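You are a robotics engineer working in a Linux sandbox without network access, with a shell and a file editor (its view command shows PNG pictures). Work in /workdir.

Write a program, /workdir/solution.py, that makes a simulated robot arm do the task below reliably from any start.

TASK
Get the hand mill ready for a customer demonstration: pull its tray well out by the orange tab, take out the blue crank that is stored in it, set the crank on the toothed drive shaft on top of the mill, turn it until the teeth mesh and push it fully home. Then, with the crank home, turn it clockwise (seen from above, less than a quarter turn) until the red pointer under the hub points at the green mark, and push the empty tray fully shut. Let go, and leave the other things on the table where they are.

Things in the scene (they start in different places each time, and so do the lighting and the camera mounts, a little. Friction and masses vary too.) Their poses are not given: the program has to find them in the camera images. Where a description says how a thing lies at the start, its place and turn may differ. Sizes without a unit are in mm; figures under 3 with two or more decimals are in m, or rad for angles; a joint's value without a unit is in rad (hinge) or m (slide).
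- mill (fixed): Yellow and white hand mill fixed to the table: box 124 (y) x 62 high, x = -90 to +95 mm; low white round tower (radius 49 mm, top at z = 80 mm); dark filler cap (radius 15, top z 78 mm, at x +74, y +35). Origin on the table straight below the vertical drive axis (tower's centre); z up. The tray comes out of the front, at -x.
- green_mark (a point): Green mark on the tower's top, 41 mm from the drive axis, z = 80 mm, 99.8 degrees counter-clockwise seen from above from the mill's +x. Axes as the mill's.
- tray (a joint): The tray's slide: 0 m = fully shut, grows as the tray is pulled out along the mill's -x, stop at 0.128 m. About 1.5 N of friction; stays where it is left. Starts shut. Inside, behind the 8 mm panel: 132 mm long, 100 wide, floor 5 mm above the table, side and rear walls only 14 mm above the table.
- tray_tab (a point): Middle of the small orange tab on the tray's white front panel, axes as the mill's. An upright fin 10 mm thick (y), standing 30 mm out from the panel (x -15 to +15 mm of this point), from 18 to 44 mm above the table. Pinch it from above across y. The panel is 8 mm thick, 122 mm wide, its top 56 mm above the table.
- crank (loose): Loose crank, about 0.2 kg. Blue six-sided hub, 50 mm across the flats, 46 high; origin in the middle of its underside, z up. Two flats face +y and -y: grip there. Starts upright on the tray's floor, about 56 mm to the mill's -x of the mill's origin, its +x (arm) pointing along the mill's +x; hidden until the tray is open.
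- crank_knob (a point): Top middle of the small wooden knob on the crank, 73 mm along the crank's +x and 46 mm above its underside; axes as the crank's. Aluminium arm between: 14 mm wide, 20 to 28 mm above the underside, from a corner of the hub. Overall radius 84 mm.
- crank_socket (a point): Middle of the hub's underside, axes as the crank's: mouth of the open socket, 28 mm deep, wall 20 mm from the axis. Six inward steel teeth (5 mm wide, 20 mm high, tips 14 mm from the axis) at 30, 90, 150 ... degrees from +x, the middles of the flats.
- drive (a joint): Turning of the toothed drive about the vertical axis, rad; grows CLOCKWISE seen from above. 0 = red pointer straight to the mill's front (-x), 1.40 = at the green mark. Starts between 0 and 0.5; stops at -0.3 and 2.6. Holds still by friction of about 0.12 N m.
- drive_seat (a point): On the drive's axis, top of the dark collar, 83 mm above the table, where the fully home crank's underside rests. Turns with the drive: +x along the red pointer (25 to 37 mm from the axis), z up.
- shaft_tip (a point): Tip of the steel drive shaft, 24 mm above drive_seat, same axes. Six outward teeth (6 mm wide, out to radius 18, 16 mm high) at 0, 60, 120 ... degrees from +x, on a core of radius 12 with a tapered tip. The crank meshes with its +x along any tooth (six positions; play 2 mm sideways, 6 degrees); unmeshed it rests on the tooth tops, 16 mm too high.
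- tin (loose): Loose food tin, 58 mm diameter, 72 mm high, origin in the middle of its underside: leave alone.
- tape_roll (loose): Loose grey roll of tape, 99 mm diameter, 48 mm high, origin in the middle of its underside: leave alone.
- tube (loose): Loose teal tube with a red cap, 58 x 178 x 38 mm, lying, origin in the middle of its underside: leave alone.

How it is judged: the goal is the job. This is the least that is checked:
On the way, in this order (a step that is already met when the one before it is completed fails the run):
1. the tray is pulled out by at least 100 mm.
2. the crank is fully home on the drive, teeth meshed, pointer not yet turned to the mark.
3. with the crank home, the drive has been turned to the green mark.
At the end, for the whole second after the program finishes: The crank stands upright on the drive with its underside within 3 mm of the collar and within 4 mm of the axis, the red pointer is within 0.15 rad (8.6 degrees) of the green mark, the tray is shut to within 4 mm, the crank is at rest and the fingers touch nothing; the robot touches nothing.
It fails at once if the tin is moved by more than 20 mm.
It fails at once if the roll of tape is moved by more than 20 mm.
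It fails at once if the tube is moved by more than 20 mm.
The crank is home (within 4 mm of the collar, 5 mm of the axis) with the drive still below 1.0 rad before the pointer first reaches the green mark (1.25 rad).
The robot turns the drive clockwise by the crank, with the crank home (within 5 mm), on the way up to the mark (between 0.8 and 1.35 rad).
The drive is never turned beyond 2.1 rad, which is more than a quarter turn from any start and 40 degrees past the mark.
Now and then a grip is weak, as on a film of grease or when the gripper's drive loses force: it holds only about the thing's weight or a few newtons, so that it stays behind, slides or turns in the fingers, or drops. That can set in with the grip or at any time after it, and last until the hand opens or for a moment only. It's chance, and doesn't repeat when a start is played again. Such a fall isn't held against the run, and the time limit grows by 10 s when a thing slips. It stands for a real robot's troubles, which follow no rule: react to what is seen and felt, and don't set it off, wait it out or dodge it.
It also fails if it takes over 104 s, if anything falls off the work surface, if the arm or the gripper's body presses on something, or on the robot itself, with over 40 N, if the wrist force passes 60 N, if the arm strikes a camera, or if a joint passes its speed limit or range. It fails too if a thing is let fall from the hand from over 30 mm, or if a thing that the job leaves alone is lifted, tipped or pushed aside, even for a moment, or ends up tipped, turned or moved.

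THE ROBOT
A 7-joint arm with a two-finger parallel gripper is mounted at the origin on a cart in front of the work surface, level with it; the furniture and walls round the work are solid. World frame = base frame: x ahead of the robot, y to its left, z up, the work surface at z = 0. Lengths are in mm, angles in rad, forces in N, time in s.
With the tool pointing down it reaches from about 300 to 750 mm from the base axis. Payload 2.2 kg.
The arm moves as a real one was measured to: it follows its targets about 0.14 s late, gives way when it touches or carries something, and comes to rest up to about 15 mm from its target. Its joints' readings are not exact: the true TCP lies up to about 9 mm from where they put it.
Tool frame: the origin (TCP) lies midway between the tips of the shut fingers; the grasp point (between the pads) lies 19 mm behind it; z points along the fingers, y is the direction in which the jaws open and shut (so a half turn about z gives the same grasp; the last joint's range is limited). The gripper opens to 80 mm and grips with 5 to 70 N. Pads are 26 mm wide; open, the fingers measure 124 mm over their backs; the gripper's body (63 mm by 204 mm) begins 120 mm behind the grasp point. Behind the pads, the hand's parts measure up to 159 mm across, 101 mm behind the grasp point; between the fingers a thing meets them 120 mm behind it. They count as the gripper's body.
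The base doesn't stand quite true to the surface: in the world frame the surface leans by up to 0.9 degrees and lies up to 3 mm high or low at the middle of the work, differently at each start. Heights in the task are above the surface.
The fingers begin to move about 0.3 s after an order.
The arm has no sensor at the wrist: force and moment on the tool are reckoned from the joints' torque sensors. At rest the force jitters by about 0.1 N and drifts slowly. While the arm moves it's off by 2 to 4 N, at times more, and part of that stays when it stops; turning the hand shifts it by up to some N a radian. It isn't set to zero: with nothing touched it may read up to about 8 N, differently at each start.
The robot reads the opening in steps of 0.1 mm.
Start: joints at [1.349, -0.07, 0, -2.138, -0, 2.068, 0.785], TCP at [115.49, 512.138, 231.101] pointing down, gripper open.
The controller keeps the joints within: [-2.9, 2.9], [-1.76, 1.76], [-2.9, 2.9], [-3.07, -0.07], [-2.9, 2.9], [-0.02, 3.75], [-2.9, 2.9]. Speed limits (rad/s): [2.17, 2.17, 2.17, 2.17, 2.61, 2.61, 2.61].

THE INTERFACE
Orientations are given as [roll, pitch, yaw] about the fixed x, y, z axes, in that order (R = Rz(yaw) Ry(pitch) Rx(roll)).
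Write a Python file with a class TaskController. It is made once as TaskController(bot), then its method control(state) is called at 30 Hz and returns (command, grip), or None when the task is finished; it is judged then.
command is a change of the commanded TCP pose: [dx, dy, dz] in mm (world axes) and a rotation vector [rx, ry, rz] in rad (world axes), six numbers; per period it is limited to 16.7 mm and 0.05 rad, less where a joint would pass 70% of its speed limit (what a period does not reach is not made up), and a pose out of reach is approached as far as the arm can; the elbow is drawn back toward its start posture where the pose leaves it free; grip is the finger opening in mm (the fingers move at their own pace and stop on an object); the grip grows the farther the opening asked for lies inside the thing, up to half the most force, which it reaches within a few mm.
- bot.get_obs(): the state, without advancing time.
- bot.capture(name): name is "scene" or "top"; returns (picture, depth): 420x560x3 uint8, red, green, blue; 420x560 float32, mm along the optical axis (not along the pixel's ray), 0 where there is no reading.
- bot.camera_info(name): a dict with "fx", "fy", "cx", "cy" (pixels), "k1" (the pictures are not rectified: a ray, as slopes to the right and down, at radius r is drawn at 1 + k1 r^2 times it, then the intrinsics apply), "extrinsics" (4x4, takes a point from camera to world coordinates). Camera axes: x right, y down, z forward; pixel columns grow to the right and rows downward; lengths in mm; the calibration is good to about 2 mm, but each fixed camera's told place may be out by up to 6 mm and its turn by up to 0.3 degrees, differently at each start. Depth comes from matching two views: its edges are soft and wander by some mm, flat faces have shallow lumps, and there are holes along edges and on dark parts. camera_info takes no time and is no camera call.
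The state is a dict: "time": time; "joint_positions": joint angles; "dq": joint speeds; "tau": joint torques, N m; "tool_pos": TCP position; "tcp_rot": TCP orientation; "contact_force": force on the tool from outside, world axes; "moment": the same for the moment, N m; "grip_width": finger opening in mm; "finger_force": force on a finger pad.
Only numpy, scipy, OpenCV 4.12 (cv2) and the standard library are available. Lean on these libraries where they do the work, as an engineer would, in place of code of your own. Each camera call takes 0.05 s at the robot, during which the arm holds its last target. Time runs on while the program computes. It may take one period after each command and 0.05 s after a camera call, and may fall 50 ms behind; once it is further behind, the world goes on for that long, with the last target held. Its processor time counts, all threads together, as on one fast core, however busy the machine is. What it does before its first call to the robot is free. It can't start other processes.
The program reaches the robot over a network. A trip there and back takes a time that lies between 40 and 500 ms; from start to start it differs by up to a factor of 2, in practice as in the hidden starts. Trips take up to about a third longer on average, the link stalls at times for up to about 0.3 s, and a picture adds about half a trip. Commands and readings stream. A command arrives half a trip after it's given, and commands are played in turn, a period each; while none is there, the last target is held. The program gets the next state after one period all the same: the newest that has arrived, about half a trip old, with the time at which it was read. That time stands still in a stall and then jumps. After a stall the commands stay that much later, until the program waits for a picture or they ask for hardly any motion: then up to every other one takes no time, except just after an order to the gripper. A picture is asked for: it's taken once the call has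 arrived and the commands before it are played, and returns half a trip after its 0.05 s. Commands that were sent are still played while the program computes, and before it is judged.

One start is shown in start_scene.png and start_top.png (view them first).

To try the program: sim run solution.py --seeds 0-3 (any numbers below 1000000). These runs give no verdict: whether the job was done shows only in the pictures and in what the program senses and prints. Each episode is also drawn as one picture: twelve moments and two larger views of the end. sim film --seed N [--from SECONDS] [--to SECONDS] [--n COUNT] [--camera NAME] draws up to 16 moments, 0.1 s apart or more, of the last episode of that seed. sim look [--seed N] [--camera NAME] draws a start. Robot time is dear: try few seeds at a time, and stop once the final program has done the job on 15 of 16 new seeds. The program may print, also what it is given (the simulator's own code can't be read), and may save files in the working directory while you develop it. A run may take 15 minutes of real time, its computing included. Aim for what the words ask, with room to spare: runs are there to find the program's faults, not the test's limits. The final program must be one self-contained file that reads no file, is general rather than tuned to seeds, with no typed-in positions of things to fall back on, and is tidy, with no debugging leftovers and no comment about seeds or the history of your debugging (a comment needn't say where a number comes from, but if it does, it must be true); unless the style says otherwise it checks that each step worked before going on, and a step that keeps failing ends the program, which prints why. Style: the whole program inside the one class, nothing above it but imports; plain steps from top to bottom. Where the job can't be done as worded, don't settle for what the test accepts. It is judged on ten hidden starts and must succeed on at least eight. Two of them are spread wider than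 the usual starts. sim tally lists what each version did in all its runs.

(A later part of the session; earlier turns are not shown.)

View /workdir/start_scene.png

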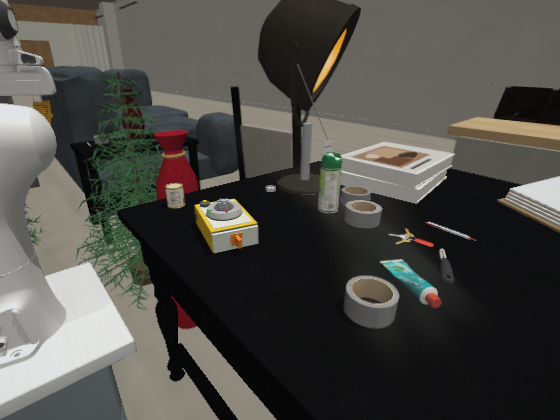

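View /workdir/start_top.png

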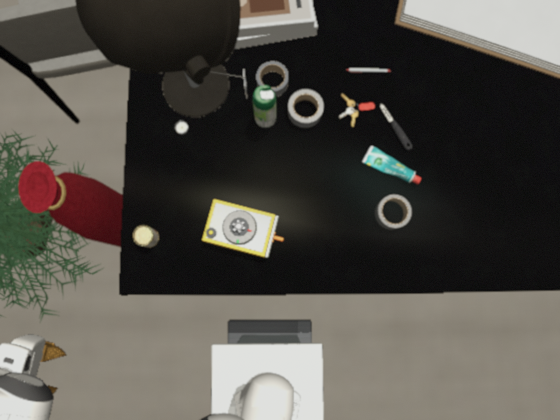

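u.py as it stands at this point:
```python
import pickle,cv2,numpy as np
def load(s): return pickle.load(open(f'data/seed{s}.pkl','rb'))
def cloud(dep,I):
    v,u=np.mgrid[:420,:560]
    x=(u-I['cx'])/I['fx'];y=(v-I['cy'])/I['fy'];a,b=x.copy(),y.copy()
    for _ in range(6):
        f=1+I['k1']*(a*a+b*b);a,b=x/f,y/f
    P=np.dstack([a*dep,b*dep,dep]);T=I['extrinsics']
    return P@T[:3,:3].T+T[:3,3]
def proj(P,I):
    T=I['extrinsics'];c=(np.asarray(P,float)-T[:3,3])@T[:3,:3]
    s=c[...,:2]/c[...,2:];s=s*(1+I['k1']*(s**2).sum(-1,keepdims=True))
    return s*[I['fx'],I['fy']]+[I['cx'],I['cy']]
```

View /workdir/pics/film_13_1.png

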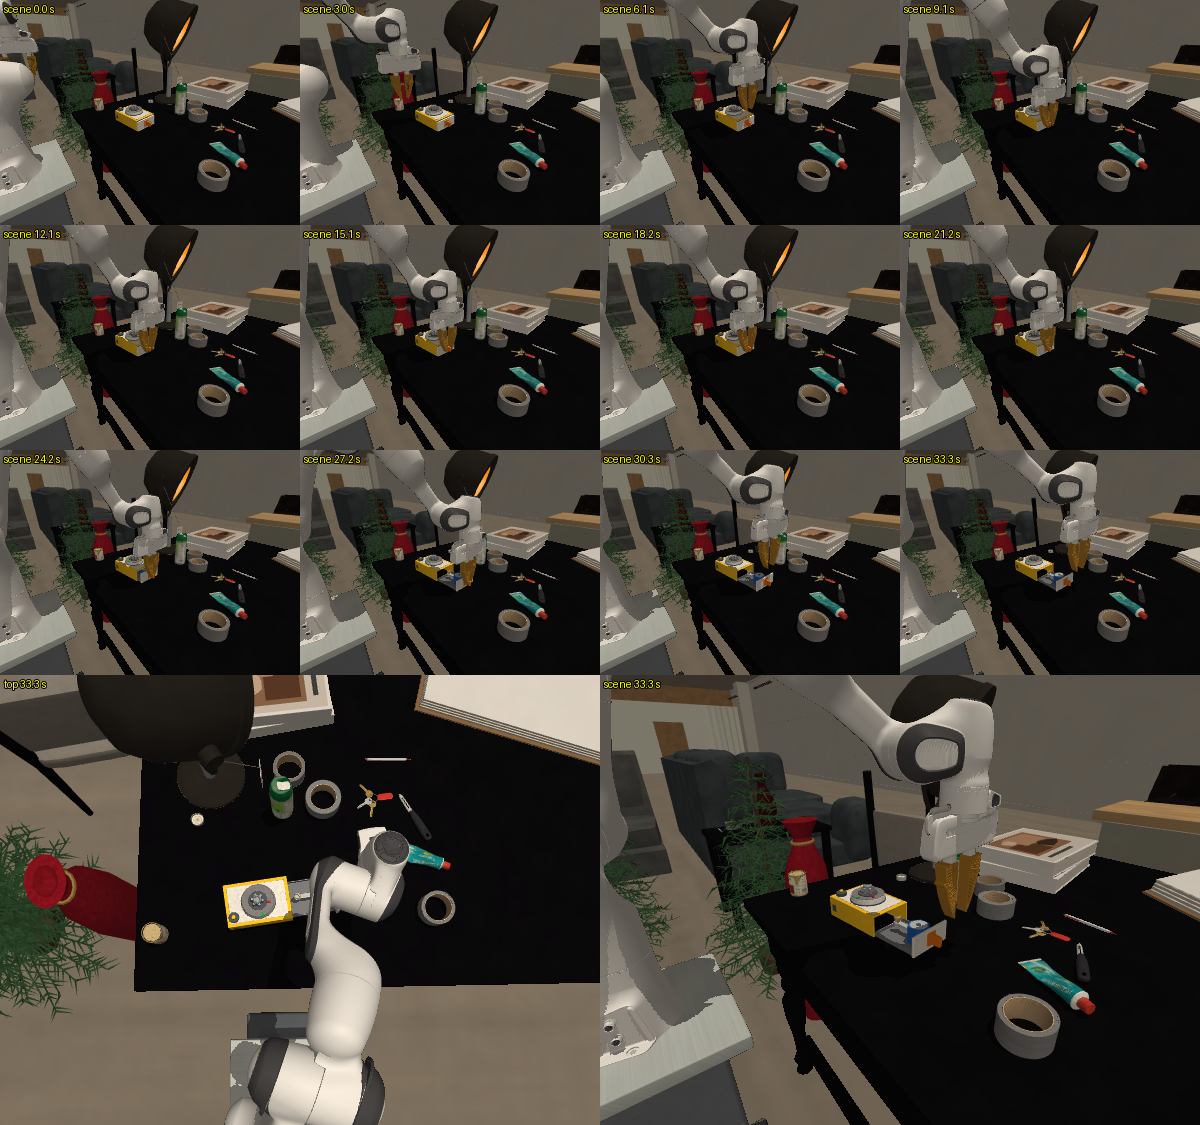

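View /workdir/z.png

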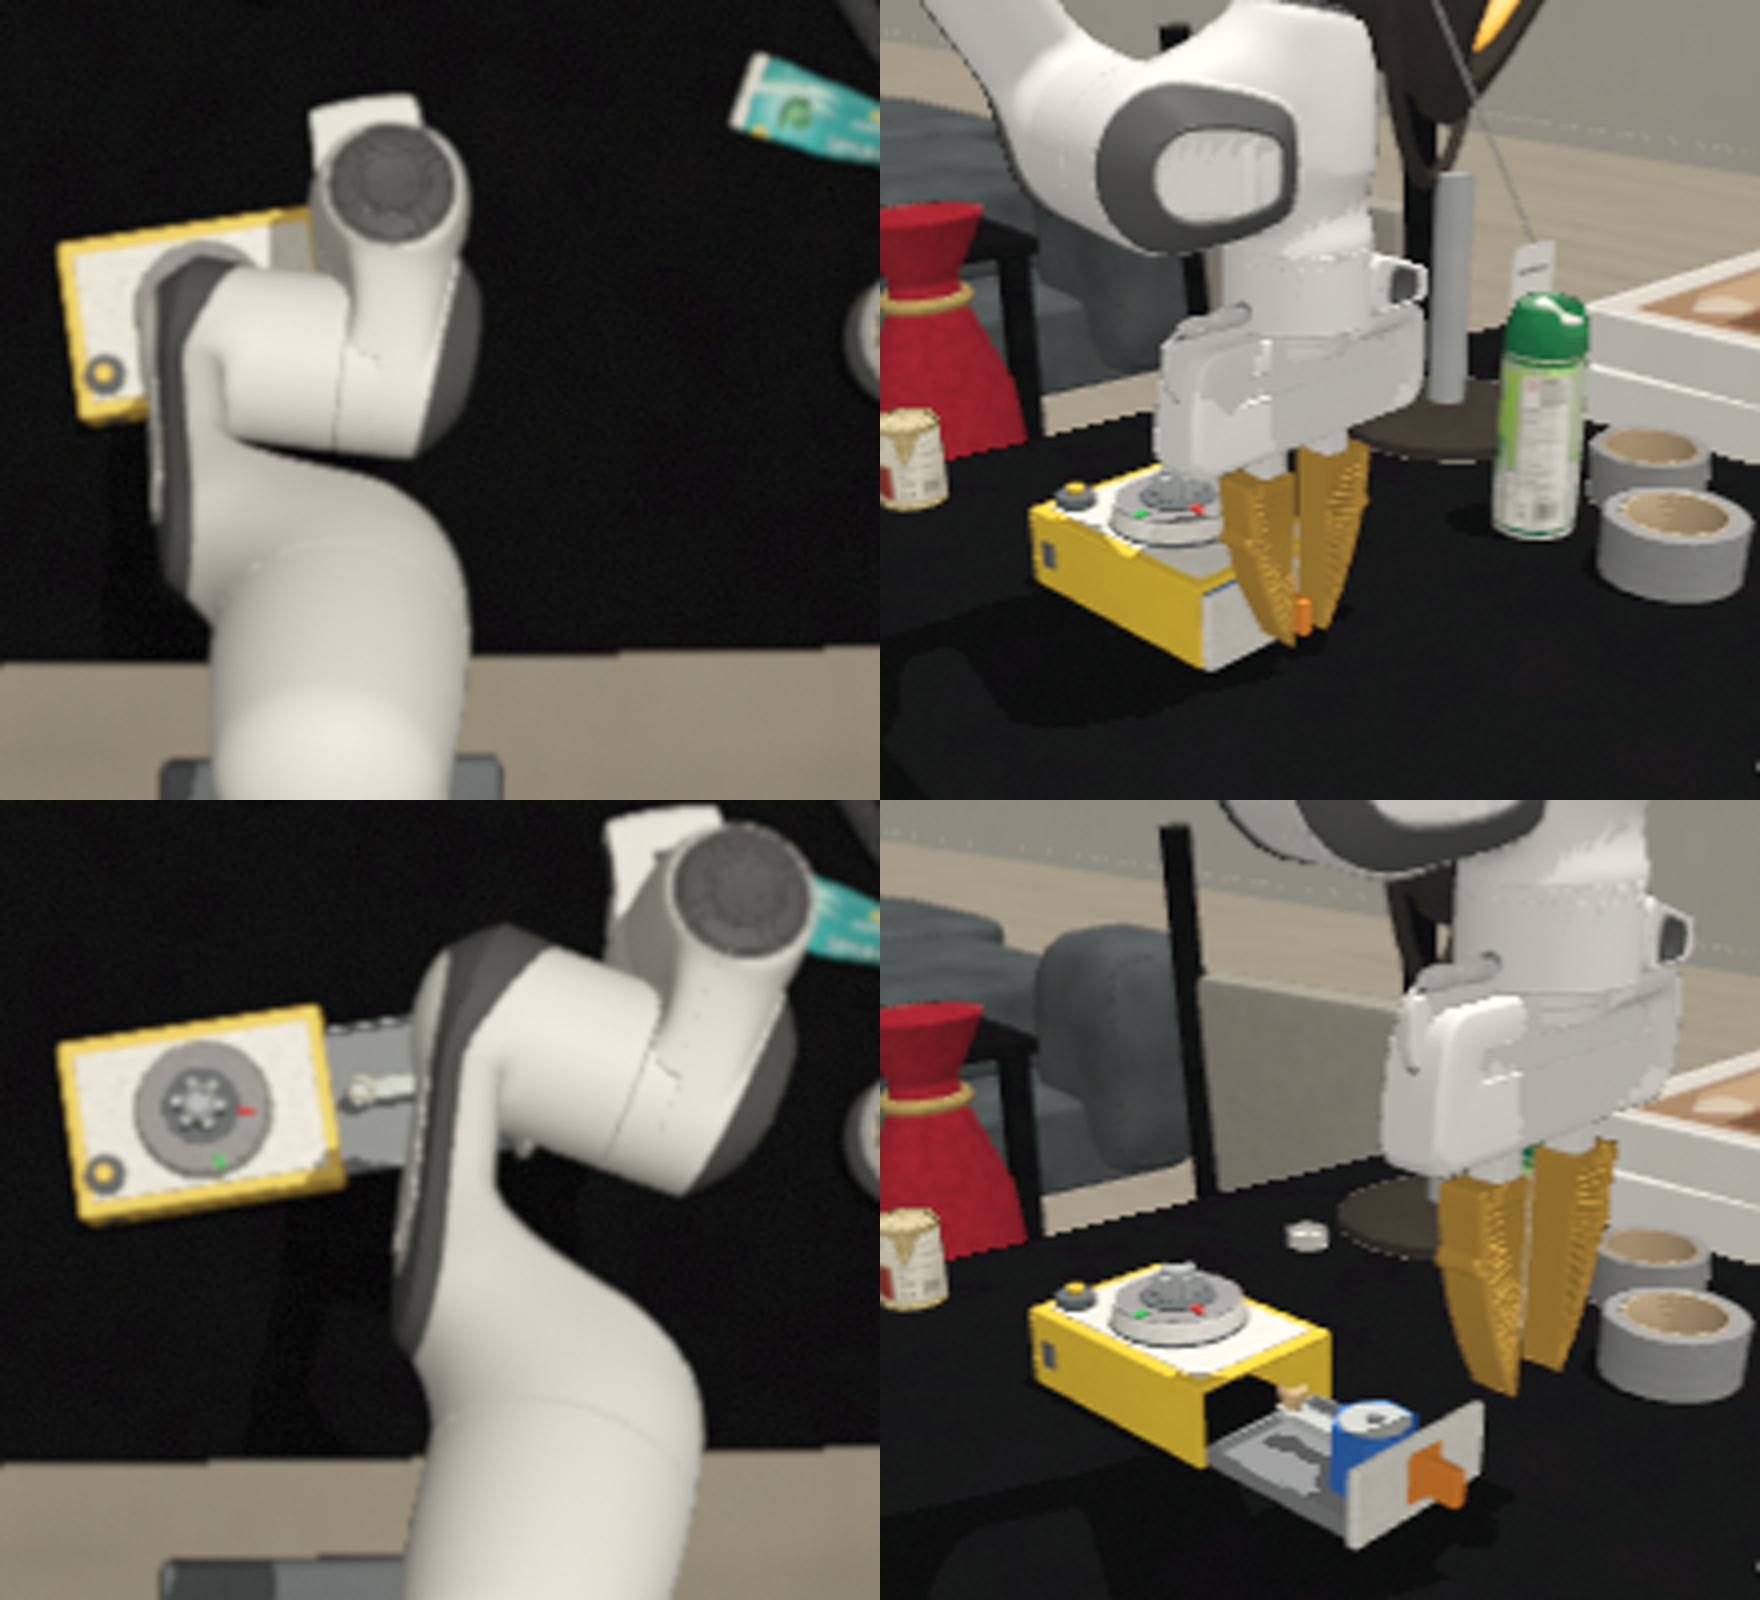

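```bash
cd /workdir; cat > solution.py <<'E'
from collections import deque

import cv2
import numpy as np
from scipy import ndimage, optimize
from scipy.spatial.transform import Rotation


class TaskController:
    """Opens the mill's tray, fits the crank, turns it to the mark and shuts the tray.

    Positions and yaws are in the mill's frame (mm, rad) unless named otherwise. The top
    camera finds that frame; touching the table, the panel and the tab then ties it to the
    arm's own readings. Steps are generators that yield one command per period.
    """

    RATE = 30
    LAG = 0.55
    PANEL_X = -98
    PAD_HALF_WIDTH = 13
    TRAVEL = 128
    TRAY_FLOOR = 5
    BOX_TOP = 62
    SEAT = 83
    HUB_HEIGHT = 46
    HUB_WIDTH = 50
    MARK = 1.40
    PITCH = np.pi / 3
    PLAY = 0.10
    GRIP_HEIGHT = 11
    CLEAR = 150

    def __init__(self, bot):
        self.bot = bot
        self.grip = 80.0
        self.recent = deque(maxlen=30)
        self.rays = {}
        self.steps = self.job()

    def control(self, state):
        self.state = state
        self.recent.append(state)
        try:
            return next(self.steps), self.grip
        except StopIteration:
            print("Done.")
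        except RuntimeError as error:
            print("Stopped:", error)
        return None

    # ---- the job

    def job(self):
        self.find_mill()
        yield from self.open_tray()
        yield from self.fit_and_turn_crank()
        yield from self.shut_tray()

    def open_tray(self):
        self.grip = 44
        yield from self.move([-150, 0, 130, self.straight], 380)
        yield from self.move([-150, 0, 22, self.straight], 180)
        yield from self.touch([0, 0, -1], 25, 55)
        self.shift_frame([0, 0, self.pose()[2]])
        yield from self.move([-135, 0, 18, self.straight], 80)
        yield from self.touch([1, 0, 0], 25, 60)
        self.shift_frame([self.pose()[0] - self.PANEL_X + self.PAD_HALF_WIDTH, 0, 0])
        yield from self.move([-119, 0, 18, self.straight], 60)
        yield from self.settle(4)
        yield from self.set_grip(0)
        start = self.pose()
        self.shift_frame([0, start[1], 0])
        yield from self.move([start[0] - self.TRAVEL - 16, 0, 18, self.straight], 90)
        yield from self.pause(self.LAG + 0.2)
        print("pulled", start[0] - self.pose()[0], self.pose())
        yield from self.let_go(44)
        yield from self.look()
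        print(self.tray, self.crank, self.drive)

    def fit_and_turn_crank(self):
        x, y, z, yaw = self.crank
        flip = np.pi * np.round((self.straight - yaw) / np.pi)
        self.grip = 70
        yield from self.move([x, y, self.CLEAR - 40, yaw + flip], 350)
        yield from self.move([x, y, z + 70, yaw + flip], 120)
        yield from self.settle(4)
        yield from self.move([x, y, z + self.GRIP_HEIGHT, yaw + flip], 90)
        yield from self.settle(3)
        yield from self.set_grip(0)
        hand = self.pose()
        along = (np.array([x, y]) - hand[:2]) @ self.heading(hand[3])
        above = hand[2] - z
        print("held", hand, along, above, self.state["grip_width"])
        yield from self.move([*hand[:2], 120 + above, hand[3]], 120)
        tooth = -self.drive + flip
        centre = -along * self.heading(tooth)
        yield from self.move([*centre, 120 + above, tooth], 170)
        yield from self.settle(2)
        self.bot.capture("scene")
        print("hover", self.pose() - self.goal)
        yield from self.move([*centre, self.SEAT - 10 + above, tooth], 35)
        yield from self.pause(1.0)
        print("down", self.pose() - [*centre, self.SEAT + above, tooth])
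        self.bot.capture("scene")
        hand = self.pose()
        yield from self.move([*hand[:2], self.goal[2], flip - self.MARK - self.PLAY], 50)
        yield from self.settle(np.inf, 0.02)
        print("turned", self.pose())
        yield from self.let_go(80)
        self.bot.capture("scene")
        yield from self.look()
        print(self.tray, self.crank, self.drive)

    def shut_tray(self):
        self.grip = 44
        x = -140 - self.tray
        yield from self.move([x, 0, 100, self.straight], 350)
        yield from self.move([x, 0, 20, self.straight], 120)
        yield from self.move([-125, 0, 20, self.straight], 90)
        yield from self.touch([1, 0, 0], 30, 60, 3.5)
        print("shut", self.pose())
        yield from self.move([-135, 0, 20, self.straight], 100)
        yield from self.look()
        print(self.tray, self.crank, self.drive)

    # ---- moving

    def pose(self, state=None):
        """The hand's measured x, y, z and yaw."""
        state = state or self.state
        yaw = self.straight + self.wrap(state["tcp_rot"][2] - self.mill_yaw - self.straight + 0.5) - 0.5
        return np.append((state["tool_pos"] - self.origin) @ self.axes, yaw)

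    def shift_frame(self, offset):
        print("shift", np.round(offset, 1))
        self.origin = self.origin + self.axes @ offset
        self.goal[:3] -= offset
        self.sent[:3] -= offset

    def command(self):
        step = self.goal + self.trim - self.sent
        self.sent = self.sent + step
        return [*(self.axes @ step[:3]), 0, 0, step[3]]

    def pause(self, seconds):
        for _ in range(round(seconds * self.RATE)):
            yield self.command()

    def move(self, goal, speed, turn_speed=1.0):
        start, way, trim = self.goal, np.array(goal) - self.goal, self.trim
        seconds = max(np.linalg.norm(way[:3]) / speed, abs(way[3]) / turn_speed) + 0.3
        for t in np.linspace(0, 1, round(seconds * self.RATE) + 1)[1:]:
            share = t * t * (3 - 2 * t)
            self.goal = start + share * way
            yield self.command()

    def still(self):
        past = [s for s in self.recent if s["time"] < self.state["time"] - 0.15]
        return bool(past) and np.all(abs(self.pose() - self.pose(past[-1])) < [0.6, 0.6, 0.6, 0.006])

    def settle(self, tolerance, turn_tolerance=0.04):
        limits = np.array([tolerance, tolerance, max(tolerance, 3), turn_tolerance])
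        yield from self.pause(self.LAG)
        for _ in range(3 * self.RATE):
            error = self.goal - self.pose()
            if np.all(abs(error) < limits) and self.still():
                return
            self.trim = self.trim + 1.3 / self.RATE * error * (abs(error) > limits / 2)
            yield self.command()

    def touch(self, direction, speed, reach, force=0.8):
        for _ in range(round(reach / speed * self.RATE)):
            self.goal = self.goal + np.append(direction, 0) * speed / self.RATE
            yield self.command()
            if self.state["finger_force"] > force:
                break
        yield from self.pause(0.3)

    def set_grip(self, opening):
        self.grip = opening
        yield from self.pause(1.2)

    def let_go(self, opening):
        self.trim = np.zeros(4)
        yield from self.move(self.pose(), 80)
        yield from self.set_grip(opening)
        yield from self.move([*self.goal[:2], self.CLEAR, self.goal[3]], 200)

    def look(self):
        self.trim = np.zeros(4)
        yield from self.move([*self.goal[:2], self.CLEAR, self.goal[3]], 200)
        yield from self.move([*self.aside, self.CLEAR, self.straight - 0.3], 380)
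        yield from self.pause(0.2)
        picture, points = self.view("top")
        points = (points - self.seen_origin) @ self.axes
        self.drive = self.find_pointer(picture, points)
        self.tray = self.find_tray(picture, points)
        self.crank = self.find_crank(picture, points)

    # ---- seeing

    def view(self, name):
        """A picture and its pixels' world points (NaN where there is no depth)."""
        info = self.bot.camera_info(name)
        if name not in self.rays:
            matrix = np.array([[info["fx"], 0, info["cx"]], [0, info["fy"], info["cy"]], [0, 0, 1]])
            pixels = np.mgrid[:560, :420].T.reshape(-1, 1, 2).astype(np.float32)
            slopes = cv2.undistortPoints(pixels, matrix, np.array([info["k1"], 0, 0, 0])).reshape(420, 560, 2)
            self.rays[name] = np.dstack([slopes, np.ones((420, 560))]) @ info["extrinsics"][:3, :3].T
        picture, depth = self.bot.capture(name)
        depth = np.where(depth > 0, depth, np.nan)
        return picture, info["extrinsics"][:3, 3] + self.rays[name] * depth[..., None]

    def sample(self, image, world):
        """Values of a top camera image at world points."""
        info = self.bot.camera_info("top")
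        local = (world - info["extrinsics"][:3, 3]) @ info["extrinsics"][:3, :3]
        slopes = local[..., :2] / local[..., 2:]
        slopes *= 1 + info["k1"] * (slopes ** 2).sum(-1, keepdims=True)
        rows, columns = slopes[..., 1] * info["fy"] + info["cy"], slopes[..., 0] * info["fx"] + info["cx"]
        return ndimage.map_coordinates(image, [rows, columns], order=1, output=float)

    def at_height(self, mask, z):
        """Where the top camera's rays through the masked pixels meet height z."""
        eye = (self.bot.camera_info("top")["extrinsics"][:3, 3] - self.seen_origin) @ self.axes
        rays = self.rays["top"][mask] @ self.axes
        return eye[:2] + rays[:, :2] * (z - eye[2]) / rays[:, 2:]

    def find_mill(self):
        picture, points = self.view("top")
        hue, saturation, value = cv2.split(cv2.cvtColor(picture, cv2.COLOR_RGB2HSV))
        yellow = (hue > 16) & (hue < 42) & (saturation > 70) & (value > 100)
        yellow &= abs(points[..., 2] - self.BOX_TOP) < 28
        labels, _ = ndimage.label(ndimage.binary_dilation(yellow))
        labels *= yellow
        blobs = [points[labels == k] for k in np.flatnonzero(np.bincount(labels.ravel()) > 100) if k]
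        boxes = [(cv2.minAreaRect(blob[:, :2].astype(np.float32)), blob) for blob in blobs]
        boxes = [(box, blob) for box, blob in boxes if np.allclose(sorted(box[1]), [124, 185], atol=25)]
        if not boxes:
            raise RuntimeError("the mill is not in view")
        (centre, size, degrees), blob = max(boxes, key=lambda item: len(item[1]))
        yaw = np.radians(degrees + 90 * (size[0] < size[1]))
        local = abs((points - [*centre, 0]) @ self.turned(yaw))
        top = np.median(points[(abs(local[..., 0] - 68) < 12) & (local[..., 1] < 45)][:, 2])

        # The white inlay's border against the yellow rim gives the exact pose.
        t, side = np.linspace(-0.8, 0.8, 25), np.ones(25)
        inner, outer = (np.vstack([np.c_[75 * t, s * (53 + d) * side, 0 * t] for s in (-1, 1)]
                                  + [np.c_[s * (83.5 + d) * side, 30 * t, 0 * t] for s in (-1, 1)]) for d in (-3, 3))
        blue = ndimage.gaussian_filter(picture[..., 2].astype(float), 0.6)

        def contrast(p):
            world = np.array([inner, outer]) @ self.turned(p[2] / 80).T + [p[0], p[1], top]
            inside, outside = self.sample(blue, world)
            return np.mean(outside - inside)

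        guess = np.array([*centre, yaw * 80])
        fit = optimize.minimize(contrast, guess, method="Nelder-Mead", options={
            "initial_simplex": np.vstack([guess, guess + 3 * np.eye(3)]), "xatol": 0.05, "fatol": 0.05}).x
        centre, yaw = np.array([*fit[:2], top - self.BOX_TOP]), fit[2] / 80
        orange = picture[..., 0].astype(float) - picture[..., 2]
        ends = self.sample(orange, centre + np.array([[-116, 0, 44], [116, 0, 44]]) @ self.turned(yaw).T)
        self.mill_yaw = self.wrap(yaw + np.pi * np.argmax(ends))
        self.axes = self.turned(self.mill_yaw)
        self.seen_origin = centre - self.axes @ [2.5, 0, 0]
        self.origin = self.seen_origin * [1, 1, 0]

        bearing = np.arctan2(self.origin[1], self.origin[0])
        self.straight = np.pi * np.round((bearing + 1.2 - self.mill_yaw) / np.pi)
        front = self.origin + self.axes @ [-250, 0, 0]
        aside = 400 * self.heading(min(bearing, np.arctan2(front[1], front[0])) - 0.55)
        self.aside = ((np.append(aside, 0) - self.origin) @ self.axes)[:2]
        self.goal, self.sent, self.trim = self.pose(), self.pose(), np.zeros(4)
        self.drive = self.find_pointer(picture, (points - self.seen_origin) @ self.axes)
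        print("mill", self.seen_origin, self.mill_yaw, self.drive)

    def find_pointer(self, picture, points):
        """The drive's angle, or None if the pointer is hidden."""
        red, green, blue = cv2.split(picture.astype(float))
        near = np.hypot(points[..., 0], points[..., 1]) < 55
        near = ndimage.binary_closing(near, iterations=2)
        xy = self.at_height(near, 82)
        redness = (red - green - 1.5 * abs(green - blue))[near]
        weight = np.clip(redness - 20, 0, None) * (abs(np.hypot(*xy.T) - 32) < 10)
        if weight.sum() < 20:
            return None
        x, y = np.average(xy, axis=0, weights=weight)
        return np.arctan2(y, -x)

    def find_tray(self, picture, points):
        """How far the tray is out, from the tip of its tab."""
        x = np.arange(-275, -100, 0.5)
        line = np.c_[x, 0 * x, 0 * x + 44] @ self.axes.T + self.seen_origin
        orange = self.sample(picture[..., 0].astype(float) - picture[..., 2], line)
        if orange.max() < 60:
            raise RuntimeError("the tray's tab is not in view")
        return -128 - x[np.argmax(orange > orange.max() / 2)]

    def find_crank(self, picture, points):
        """The crank's x, y, z and yaw, or None if it is not in view."""
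        hue, saturation, value = cv2.split(cv2.cvtColor(picture, cv2.COLOR_RGB2HSV))
        blue = (hue > 100) & (hue < 125) & (saturation > 110) & (value > 50)
        blue &= (np.hypot(points[..., 0] + 90, points[..., 1]) < 300) & (points[..., 2] < 180)
        labels, count = ndimage.label(ndimage.binary_dilation(blue, iterations=2))
        if not count:
            return None
        blue &= labels == np.argmax(np.bincount(labels[blue]))
        if blue.sum() < 25:
            return None
        centre, _ = cv2.minEnclosingCircle(points[blue][:, :2].astype(np.float32))
        cloud = points[np.hypot(*(points[..., :2] - centre).T).T < 100]
        top = np.median(cloud[np.hypot(*(cloud[:, :2] - centre).T) < 16, 2])

        # The hub's bright round cap inside its blue rim gives the centre.
        ring = self.heading(np.linspace(0, 2 * np.pi, 36, endpoint=False)).T
        red = picture[..., 0].astype(float)

        def contrast(p):
            inside, outside = (self.sample(red, np.c_[p + r * ring, np.full(36, top)] @ self.axes.T
                                           + self.seen_origin) for r in (17, 24))
            return np.mean(outside - inside)

        centre = optimize.brute(contrast, [(c - 9, c + 9) for c in centre], Ns=7)
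        yaws = np.radians(np.arange(-180, 180, 2))
        along, across = (cloud[:, :2] - centre) @ self.heading(yaws), (cloud[:, :2] - centre) @ self.heading(yaws + np.pi / 2)
        raised = (cloud[:, 2:] > top - 27) & (cloud[:, 2:] < top + 10)
        votes = (raised & (abs(along - 58) < 22) & (abs(across) < 8)).sum(0)
        yaw = yaws[np.argmax(ndimage.gaussian_filter1d(votes.astype(float), 2, mode="wrap"))]
        return np.array([*centre, top - self.HUB_HEIGHT, yaw])

    # ---- geometry

    @staticmethod
    def wrap(angle):
        return (angle + np.pi) % (2 * np.pi) - np.pi

    @staticmethod
    def heading(yaw):
        return np.array([np.cos(yaw), np.sin(yaw)])

    @staticmethod
    def turned(yaw):
        return Rotation.from_euler("z", yaw).as_matrix()
E
cat > wrap.txt <<'E'

import pickle, os, inspect
np.set_printoptions(precision=2,suppress=True)
_Base=TaskController
class _Bot:
    def __init__(s,b,o): s.b=b;s.o=o;s.pics=[]
    def camera_info(s,n): return s.b.camera_info(n)
    def get_obs(s): return s.b.get_obs()
    def capture(s,n):
        r=s.b.capture(n); s.pics.append((n,s.o.state['time'],r,s.o.state)); return r
class TaskController(_Base):
    def __init__(s,bot):
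        s.log=[]; super().__init__(_Bot(bot,s))
    def fault(s,st,r,tag): return r
    def control(s,st):
        try: r=super().control(st)
        except Exception:
            import traceback; print(traceback.format_exc()); r=None
        if r is None:
            fn='data/r%d_%d.pkl'%(len(os.listdir('data')),os.getpid());print(fn)
            pickle.dump(dict(log=s.log,pics=s.bot.pics,info={n:s.bot.camera_info(n) for n in('top','scene')},seen=s.seen_origin,origin=s.origin,yaw=s.mill_yaw),open(fn,'wb'))
        else:
            g=s.steps;tag=[]
            while g is not None: tag.append(g.gi_code.co_name);g=g.gi_yieldfrom
            tag='/'.join(tag[1:]);r=s.fault(st,r,tag)
            s.log.append((tag,st,s.goal.copy(),s.sent.copy(),s.pose(),r[1]))
        return r
E
cat > dev.sh <<'E'
cat solution.py wrap.txt $2 > dev.py; sim run dev.py --seeds $1 > log; grep -v 'data/r\|printed:' log
python3 - <<'P'
import re,os
for s,f in re.findall(r'seed (\d+):(?:(?!\nseed \d+:).)*?(data/r\S+)',open('log').read(),re.S): os.rename(f,f'data/run{s}.pkl')
P
E
cat > pl.py <<'E'
import pickle,numpy as np,sys
from scipy.spatial.transform import Rotation as Ro
np.set_printoptions(precision=1,suppress=True,linewidth=200,floatmode='fixed')
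d=pickle.load(open(f'data/run{sys.argv[1]}.pkl','rb'));a=list(map(float,sys.argv[2:]));R=Ro.from_euler('z',d['yaw']).as_matrix();k=[1,1,1,57.3]
L=d['log']
if a: L=[l for l in L if a[0]<=l[1]['time']<=a[1]][::int(a[2]) if a[2:] else 5]
else: L=[l for i,l in enumerate(L[:-1]) if L[i+1][0]!=l[0]]
for tag,st,goal,sent,p,g in L:
    print(f"{tag[-26:]:26}{st['time']:5.1f}",goal*k,(sent-goal)*k,(p-goal)*k,st['contact_force']@R,f"{st['moment'][2]:.2f} {g:.0f} {st['grip_width']:.1f} {st['finger_force']:.1f}")
E
python3 - <<'E'
from u import *
import solution,time
for s in range(12):
    d=load(s)
    class B:
        def camera_info(s,n):return d[n+'_info']
        def capture(s,n):return d[n][s.k]
    for k in (0,1):
        b=B();b.k=k;c=solution.TaskController(b);c.state=d['st'];t=time.time();c.find_mill()
    p,P=c.view('top');print('   ',c.find_tray(p,P),round(time.time()-t,2),c.straight)
E
```

```text
mill [575.15702707 191.41020787   6.2120548 ] 0.9588844662364062 0.26735531046061656
mill [575.17204565 191.42480275   6.0689651 ] 0.9584271726423665 0.26774714361713703
    4.0 0.05 0.0
mill [ 5.34011751e+02  8.01100064e+01 -9.41517641e-03] 1.7064152643990393 0.2662492204814175
mill [534.10815144  80.18024653  -0.61351328] 1.706765112279185 0.2670902115822568
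    2.5 0.05 -0.0
mill [537.68113956 179.04822071   2.79688707] 1.020510232439726 0.13503940648291735
mill [537.66168588 179.07175861   2.77040227] 1.0189012654523975 0.1332191117839276
    3.0 0.04 0.0
mill [657.87660066  84.16801892   4.09621741] 1.411845280112825 0.3733179868817714
mill [657.73547866  84.13457488   4.69622492] 1.4115495888744425 0.3729406100168514
    2.5 0.04 -0.0
mill [622.13463389  -8.67670807  -8.64541089] 1.3404373685454445 0.30814826085638575
mill [621.96579393  -8.70892549  -7.77419362] 1.3403383071475252 0.3081371802015729
    2.5 0.04 -0.0
mill [696.94896403  70.16687759  -1.88765761] 1.165209909075915 0.026956842363885528
mill [697.05367315  70.1897554   -2.21093997] 1.1654723910138367 0.027365582911582156
    3.0 0.04 0.0
mill [654.43872307  88.83342593  10.21360497] 1.2442281404514022 0.3248434976990331
mill [654.38473578  88.7855712   10.55923397] 1.24383047701094 0.3263939162891058
    2.5 0.05 0.0
mill [588.91747344 246.25303929  14.64309812] 1.1266551793774795 0.3892107236442511
mill [588.83994691 246.23543917  14.72230421] 1.126290521098209 0.38748444046208835
    3.0 0.04 0.0
mill [463.32837561  80.31170092   4.21142519] 1.5716797150800526 0.038524118728820014
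mill [463.32558871  80.32946322   4.09339996] 1.5711404899461883 0.036230617224223834
    2.5 0.04 -0.0
mill [632.32799302 178.27381561   3.73498766] 1.569533749756859 0.014674664376305057
mill [632.54604925 178.33176152   2.81987692] 1.5682448112118852 0.013640873437165161
    2.5 0.05 -0.0
mill [575.55378403  14.6713403    3.79220858] 1.0642091447216515 0.2062479842979214
mill [575.61653159  14.68696677   3.43460808] 1.063707782795916 0.20639235397662115
    2.0 0.04 0.0
mill [581.86859328  35.91299542  -2.51211845] 0.9670568527698604 0.48290451586058025
mill [581.6878226   35.90726401  -2.26306347] 0.9691038023453045 0.48362391631377927
    2.0 0.04 0.0
```

```bash
cd /workdir; bash dev.sh 0-1; python3 pl.py 0; python3 pl.py 1
```

```text
seed 0: ran (18.3 s, 0.07 s of it while the program computed)
  peaks (forces smoothed over 0.04 s; joint_speed as a share of its limit): {'wrist_N': 18.1, 'joint_speed': 0.28}
    mill [575.16 191.41   6.21] 0.9588844662364062 0.26735531046061656
    shift [0.  0.  4.8]
    shift [-25.9   0.    0. ]
    shift [0.  1.1 0. ]
    pulled 146.94765601974777 [-267.01    3.76   21.48   -0.02]
    3.5 None 0.2660775523570278
    Traceback (most recent call last):
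      File "/workdir/dev.py", line 359, in control
        try: r=super().control(st)
               ~~~~~~~~~~~~~~~^^^^
      File "/workdir/dev.py", line 44, in control
        return next(self.steps), self.grip
               ~~~~^^^^^^^^^^^^
      File "/workdir/dev.py", line 56, in job
        yield from self.fit_and_turn_crank()
      File "/workdir/dev.py", line 81, in fit_and_turn_crank
        x, y, z, yaw = self.crank
        ^^^^^^^^^^^^
    TypeError: cannot unpack non-iterable NoneType object
    
seed 1: ran (50.65 s, 0.3 s of it while the program computed)
  peaks (forces smoothed over 0.04 s; joint_speed as a share of its limit): {'wrist_N': 13.06, 'joint_speed': 0.7}
    mill [534.01  80.11  -0.01] 1.7064152643990393 0.2662492204814175
    shift [0.  0.  1.6]
    shift [-12.9   0.    0. ]
    shift [ 0.  -4.7  0. ]
    pulled 129.03799496719847 [-246.81    0.97   19.8    -0.  ]
    129.5 [-184.97    0.35    4.01   -0.03] 0.2666386262980409
    held [-184.18    1.44   14.06   -0.03] -0.7632506276829882 10.054555205393795 48.379
    hover [-0.52  0.64  0.94  0.02]
    down [0.17 0.66 1.79 0.02]
    turned [ 0.2  -2.28 95.54 -1.48]
    129.5 [-1.55  1.8  82.59 -1.47] 1.3275563872894565
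    shut [-110.63   -6.86   11.64    0.  ]
    2.0 [-1.41  1.47 80.29 -1.43] 1.3287758660803313
    Done.
seed 0 drawn, picture: /workdir/pics/film_15_0.png
seed 1 drawn, picture: /workdir/pics/film_15_1.png
2 run
open_tray/move              3.1 [-150.0    0.0   22.0    0.0] [0.0 0.0 0.0 0.0] [ 0.6  2.5 81.8 -0.2] [ 1.2 -4.1 -2.5] -0.09 44 44.0 0.0
open_tray/touch             4.4 [-150.0    0.0   -9.7    0.0] [0.0 0.0 0.0 0.0] [-1.7  2.4 16.1 -0.2] [ 2.7 -2.8 -3.3] -0.15 44 44.0 0.0
open_tray/touch/pause       4.7 [-150.0    0.0   -9.7    0.0] [0.0 0.0 0.0 0.0] [-1.5  2.3 14.5 -0.4] [-1.6  0.0 13.1] -0.11 44 44.0 7.2
open_tray/move              5.4 [-135.0    0.0   18.0    0.0] [0.0 0.0 0.0 0.0] [-16.2   2.2 -17.7  -0.5] [-4.5 -1.2  9.7] -0.10 44 44.0 5.6
open_tray/touch             5.5 [-134.2    0.0   18.0    0.0] [0.0 0.0 0.0 0.0] [-16.9   2.1 -17.6  -0.4] [-3.8 -1.0  8.2] -0.13 44 44.0 5.0
open_tray/touch/pause       5.8 [-134.2    0.0   18.0    0.0] [0.0 0.0 0.0 0.0] [ -4.3   2.8 -12.3   0.5] [ 3.1 -2.7 -3.2] -0.18 44 44.0 0.0
open_tray/move              6.2 [-119.0    0.0   18.0    0.0] [0.0 0.0 0.0 0.0] [12.6  1.0 -7.9  0.6] [ 2.9 -3.2 -3.5] -0.18 44 44.0 0.0
open_tray/settle/pause      6.8 [-119.0    0.0   18.0    0.0] [0.0 0.0 0.0 0.0] [ 6.3 -4.2 -8.3  0.2] [ 2.5 -1.6 -2.6] -0.15 44 44.0 0.0
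open_tray/settle            8.5 [-119.0    0.0   18.0    0.0] [-8.1  4.8 10.2  0.0] [-1.0  0.7  2.0  0.6] [ 2.7 -3.3 -1.6] -0.18 44 44.0 0.0
open_tray/set_grip/pause    9.7 [-119.0    0.0   18.0    0.0] [-8.1  4.8 10.2  0.0] [-1.1  1.1  1.8  0.6] [ 1.6 -3.3 -1.6] -0.12 0 2.1 0.0
open_tray/move             11.6 [-264.1    0.0   18.0    0.0] [-8.1  4.8 10.2  0.0] [27.9  2.1  2.1 -0.8] [ 2.7 -2.7 -1.6] -0.18 0 0.5 0.0
open_tray/pause            12.3 [-264.1    0.0   18.0    0.0] [-8.1  4.8 10.2  0.0] [-2.9  3.8  3.5 -0.9] [ 3.4 -2.3 -2.6] -0.20 0 0.5 0.0
open_tray/let_go/move      12.7 [-267.0    3.8   21.5   -0.9] [0.0 0.0 0.0 0.0] [-0.1 -0.1  0.0  0.0] [ 3.5 -2.6 -2.5] -0.21 0 0.5 0.0
tray/let_go/set_grip/pause 13.9 [-267.0    3.8   21.5   -0.9] [0.0 0.0 0.0 0.0] [ 2.8  0.0 -0.7  0.4] [ 0.9 -3.0 -2.0] -0.08 44 42.6 0.0
open_tray/let_go/move      14.8 [-267.0    3.8  150.0   -0.9] [0.0 0.0 0.0 0.0] [  4.2   0.9 -99.3   0.4] [ 2.4 -2.3 -3.7] -0.16 44 44.0 0.0
open_tray/look/move        16.0 [-474.6  -39.0  150.0  -17.2] [0.0 0.0 0.0 0.0] [152.1  23.1  -6.3  11.0] [ 3.6 -5.6 -2.2] -0.22 44 44.0 0.0
open_tray/move              3.4 [-150.0    0.0   22.0    0.0] [0.0 0.0 0.0 0.0] [ 2.3  1.5 55.3 -0.2] [ 1.1 -2.2 -0.2] -0.14 44 44.0 0.0
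open_tray/touch             4.7 [-150.0    0.0   -8.8    0.0] [0.0 0.0 0.0 0.0] [ 4.1  1.4 12.0 -0.3] [-0.8 -0.7  0.2] -0.07 44 44.0 0.0
open_tray/touch/pause       5.0 [-150.0    0.0   -8.8    0.0] [0.0 0.0 0.0 0.0] [ 4.1  1.3 10.4  0.0] [ 0.6  2.0 12.7] -0.17 44 44.0 6.2
open_tray/move              5.7 [-135.0    0.0   18.0    0.0] [0.0 0.0 0.0 0.0] [-10.3   1.0 -17.2   0.5] [-1.2  0.5  2.2] -0.01 44 44.0 1.1
open_tray/touch             6.5 [-113.3    0.0   18.0    0.0] [0.0 0.0 0.0 0.0] [-10.9  -7.3  -8.2   0.6] [-1.7 -2.7 -0.7] -0.26 44 44.0 0.0
open_tray/touch/pause       6.8 [-113.3    0.0   18.0    0.0] [0.0 0.0 0.0 0.0] [-10.6  -7.2  -8.1   0.2] [-4.0 -3.0 -0.4] -0.39 44 44.0 2.1
open_tray/move              7.4 [-119.0    0.0   18.0    0.0] [0.0 0.0 0.0 0.0] [ 7.9 -7.1 -8.1  0.1] [-1.5 -2.8  0.1] -0.21 44 44.0 0.5
open_tray/settle/pause      7.9 [-119.0    0.0   18.0    0.0] [0.0 0.0 0.0 0.0] [ 0.5 -5.2 -8.5 -0.6] [-0.8 -2.2  0.1] -0.20 44 44.0 0.0
open_tray/settle            9.8 [-119.0    0.0   18.0    0.0] [0.0 8.8 8.8 0.0] [1.0 0.6 0.5 0.1] [ 0.5 -2.1  0.7] -0.16 44 44.0 0.0
open_tray/set_grip/pause   10.9 [-119.0    0.0   18.0    0.0] [0.0 8.8 8.8 0.0] [ 1.2 -4.7  1.6  0.4] [-1.8 -9.0 -4.4] -0.34 0 8.2 35.0
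open_tray/move             12.8 [-261.8    0.0   18.0    0.0] [0.0 8.8 8.8 0.0] [28.3  0.8  1.8 -0.2] [ 2.6 -9.1 -6.5] -0.12 0 8.2 35.0
open_tray/pause            13.6 [-261.8    0.0   18.0    0.0] [0.0 8.8 8.8 0.0] [15.0  1.0  1.8 -0.2] [ 4.1 -6.7 -4.9] -0.02 0 8.1 35.0
open_tray/let_go/move      14.1 [-246.8    1.0   19.8   -0.2] [0.0 0.0 0.0 0.0] [ 0.1 -0.1 -0.2 -0.0] [ 2.9 -2.1  0.9] -0.02 0 8.0 35.0
tray/let_go/set_grip/pause 15.3 [-246.8    1.0   19.8   -0.2] [0.0 0.0 0.0 0.0] [ 2.9 -1.2 -0.4  0.5] [-0.2 -0.6 -0.6] -0.05 44 43.9 0.0
open_tray/let_go/move      16.2 [-246.8    1.0  150.0   -0.2] [0.0 0.0 0.0 0.0] [  2.1  -5.2 -66.5   0.7] [ 0.5 -0.7 -1.3] -0.05 44 44.0 0.0
open_tray/look/move        17.7 [-337.7  314.7  150.0  -17.2] [0.0 0.0 0.0 0.0] [ 13.8 -99.9  -4.4   4.2] [-0.2 -1.4 -0.2] -0.13 44 44.0 0.0
open_tray/look/pause       17.9 [-337.7  314.7  150.0  -17.2] [0.0 0.0 0.0 0.0] [  0.4 -32.3  -3.3   0.8] [-2.0  0.7 -1.0] -0.12 44 44.0 0.0
fit_and_turn_crank/move    20.3 [-185.0    0.3   74.0   -2.0] [0.0 0.0 0.0 0.0] [ 5.1  3.8 25.6  0.5] [-1.0 -1.3 -1.9] -0.15 70 70.0 0.0
nd_turn_crank/settle/pause 20.8 [-185.0    0.3   74.0   -2.0] [0.0 0.0 0.0 0.0] [ 3.5  3.2 -1.9  0.4] [-1.7  0.2  1.8] -0.04 70 70.0 0.0
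fit_and_turn_crank/settle  20.9 [-185.0    0.3   74.0   -2.0] [-0.3 -0.3  0.0  0.0] [ 3.4  3.1 -1.9  0.4] [-1.8 -0.1  0.7] -0.06 70 70.0 0.0
fit_and_turn_crank/move    21.8 [-185.0    0.3   15.0   -2.0] [-0.3 -0.3  0.0  0.0] [ 1.6  0.5 24.7  0.4] [ 1.3 -1.8  1.2] -0.11 70 70.0 0.0
nd_turn_crank/settle/pause 22.4 [-185.0    0.3   15.0   -2.0] [-0.3 -0.3  0.0  0.0] [ 1.7  1.2 -0.9  0.4] [-0.7 -1.9  0.5] -0.16 70 70.0 0.0
_turn_crank/set_grip/pause 23.6 [-185.0    0.3   15.0   -2.0] [-0.3 -0.3  0.0  0.0] [ 0.8  1.1 -0.9  0.5] [ 1.5 -2.2  1.6] -0.16 0 48.4 35.0
fit_and_turn_crank/move    26.2 [  0.7  -0.2 130.1 -15.3] [-0.3 -0.3  0.0  0.0] [-38.2  -4.8  -9.4   4.0] [-1.7 -1.3 -3.8] -0.17 0 48.4 35.0
nd_turn_crank/settle/pause 26.7 [  0.7  -0.2 130.1 -15.3] [-0.3 -0.3  0.0  0.0] [ 0.1 -3.8 -9.5  1.1] [-2.3 -0.7 -1.6] -0.15 0 48.4 35.0
fit_and_turn_crank/settle  28.9 [  0.7  -0.2 130.1 -15.3] [ 2.9  7.9 11.4 -0.0] [-0.5  0.5  0.9  1.1] [-1.2 -1.6 -3.9] -0.18 0 48.4 35.0
fit_and_turn_crank/move    31.0 [  0.7  -0.2  83.1 -15.3] [ 2.9  7.9 11.4 -0.0] [-0.9  6.9 31.2  1.1] [-1.5  0.6  6.5] -0.13 0 48.4 35.1
fit_and_turn_crank/pause   32.0 [  0.7  -0.2  83.1 -15.3] [ 2.9  7.9 11.4 -0.0] [ 0.2  0.7 11.8  1.0] [ 0.5 -3.1 -1.9] 0.01 0 48.4 35.1
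fit_and_turn_crank/move    33.9 [  0.9   0.5  83.1 -85.9] [ 2.9  7.9 11.4 -0.0] [-0.4 -2.7 12.4 14.8] [-1.7 -0.7 -1.8] -0.00 0 48.4 35.0
nd_turn_crank/settle/pause 34.5 [  0.9   0.5  83.1 -85.9] [ 2.9  7.9 11.4 -0.0] [-0.7 -2.7 12.5  1.7] [-2.0  2.1 -1.0] -0.15 0 48.4 35.0
fit_and_turn_crank/settle  35.0 [  0.9   0.5  83.1 -85.9] [ 2.9  7.9 11.4 -1.1] [-0.7 -2.7 12.5  1.2] [-2.2  2.1 -0.5] -0.16 0 48.4 35.0
and_turn_crank/let_go/move 35.5 [  0.2  -2.3  95.5 -84.8] [0.0 0.0 0.0 0.0] [-0.1 -0.2 -3.9 -0.5] [-0.9  4.0  0.9] -0.10 0 48.4 35.1
rank/let_go/set_grip/pause 36.7 [  0.2  -2.3  95.5 -84.8] [0.0 0.0 0.0 0.0] [-0.1  1.8 -4.2 -0.3] [-0.7  7.2  0.1] -0.19 80 80.0 0.0
and_turn_crank/let_go/move 37.2 [  0.2  -2.3 150.0 -84.8] [0.0 0.0 0.0 0.0] [  0.0   0.7 -53.7  -0.3] [-1.6  7.1 -3.0] -0.25 80 80.0 0.0
t_and_turn_crank/look/move 39.5 [-337.7  314.7  150.0  -17.2] [0.0 0.0 0.0 0.0] [ 53.0 -59.4  -3.2 -13.7] [-1.1  2.5 -0.4] 0.07 80 80.0 0.0
_and_turn_crank/look/pause 39.7 [-337.7  314.7  150.0  -17.2] [0.0 0.0 0.0 0.0] [ 17.9 -18.9  -4.5  -5.7] [-1.9  1.1 -1.3] -0.02 80 80.0 0.0
shut_tray/move             44.2 [-125.0    0.0   20.0    0.0] [0.0 0.0 0.0 0.0] [-21.5  -6.6  -8.4   0.2] [-1.3 -1.0 -1.6] -0.09 44 44.0 0.8
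shut_tray/touch            45.2 [-94.0   0.0  20.0   0.0] [0.0 0.0 0.0 0.0] [-17.3  -6.8  -8.4   0.2] [-1.9 -1.8 -1.0] -0.14 44 44.0 0.8
shut_tray/touch/pause      45.5 [-94.0   0.0  20.0   0.0] [0.0 0.0 0.0 0.0] [-16.6  -6.9  -8.4   0.1] [-6.6 -3.4 -1.5] -0.24 44 44.0 3.3
shut_tray/move             46.2 [-135.0    0.0   20.0    0.0] [0.0 0.0 0.0 0.0] [23.1 -6.7 -8.2 -0.0] [-0.5 -1.1 -0.4] -0.10 44 44.0 0.0
shut_tray/look/move        48.5 [-337.7  314.7  150.0  -17.2] [0.0 0.0 0.0 0.0] [ 39.3 -79.1  -3.7   3.1] [-2.2 -1.3 -0.5] -0.22 44 44.0 0.0
```

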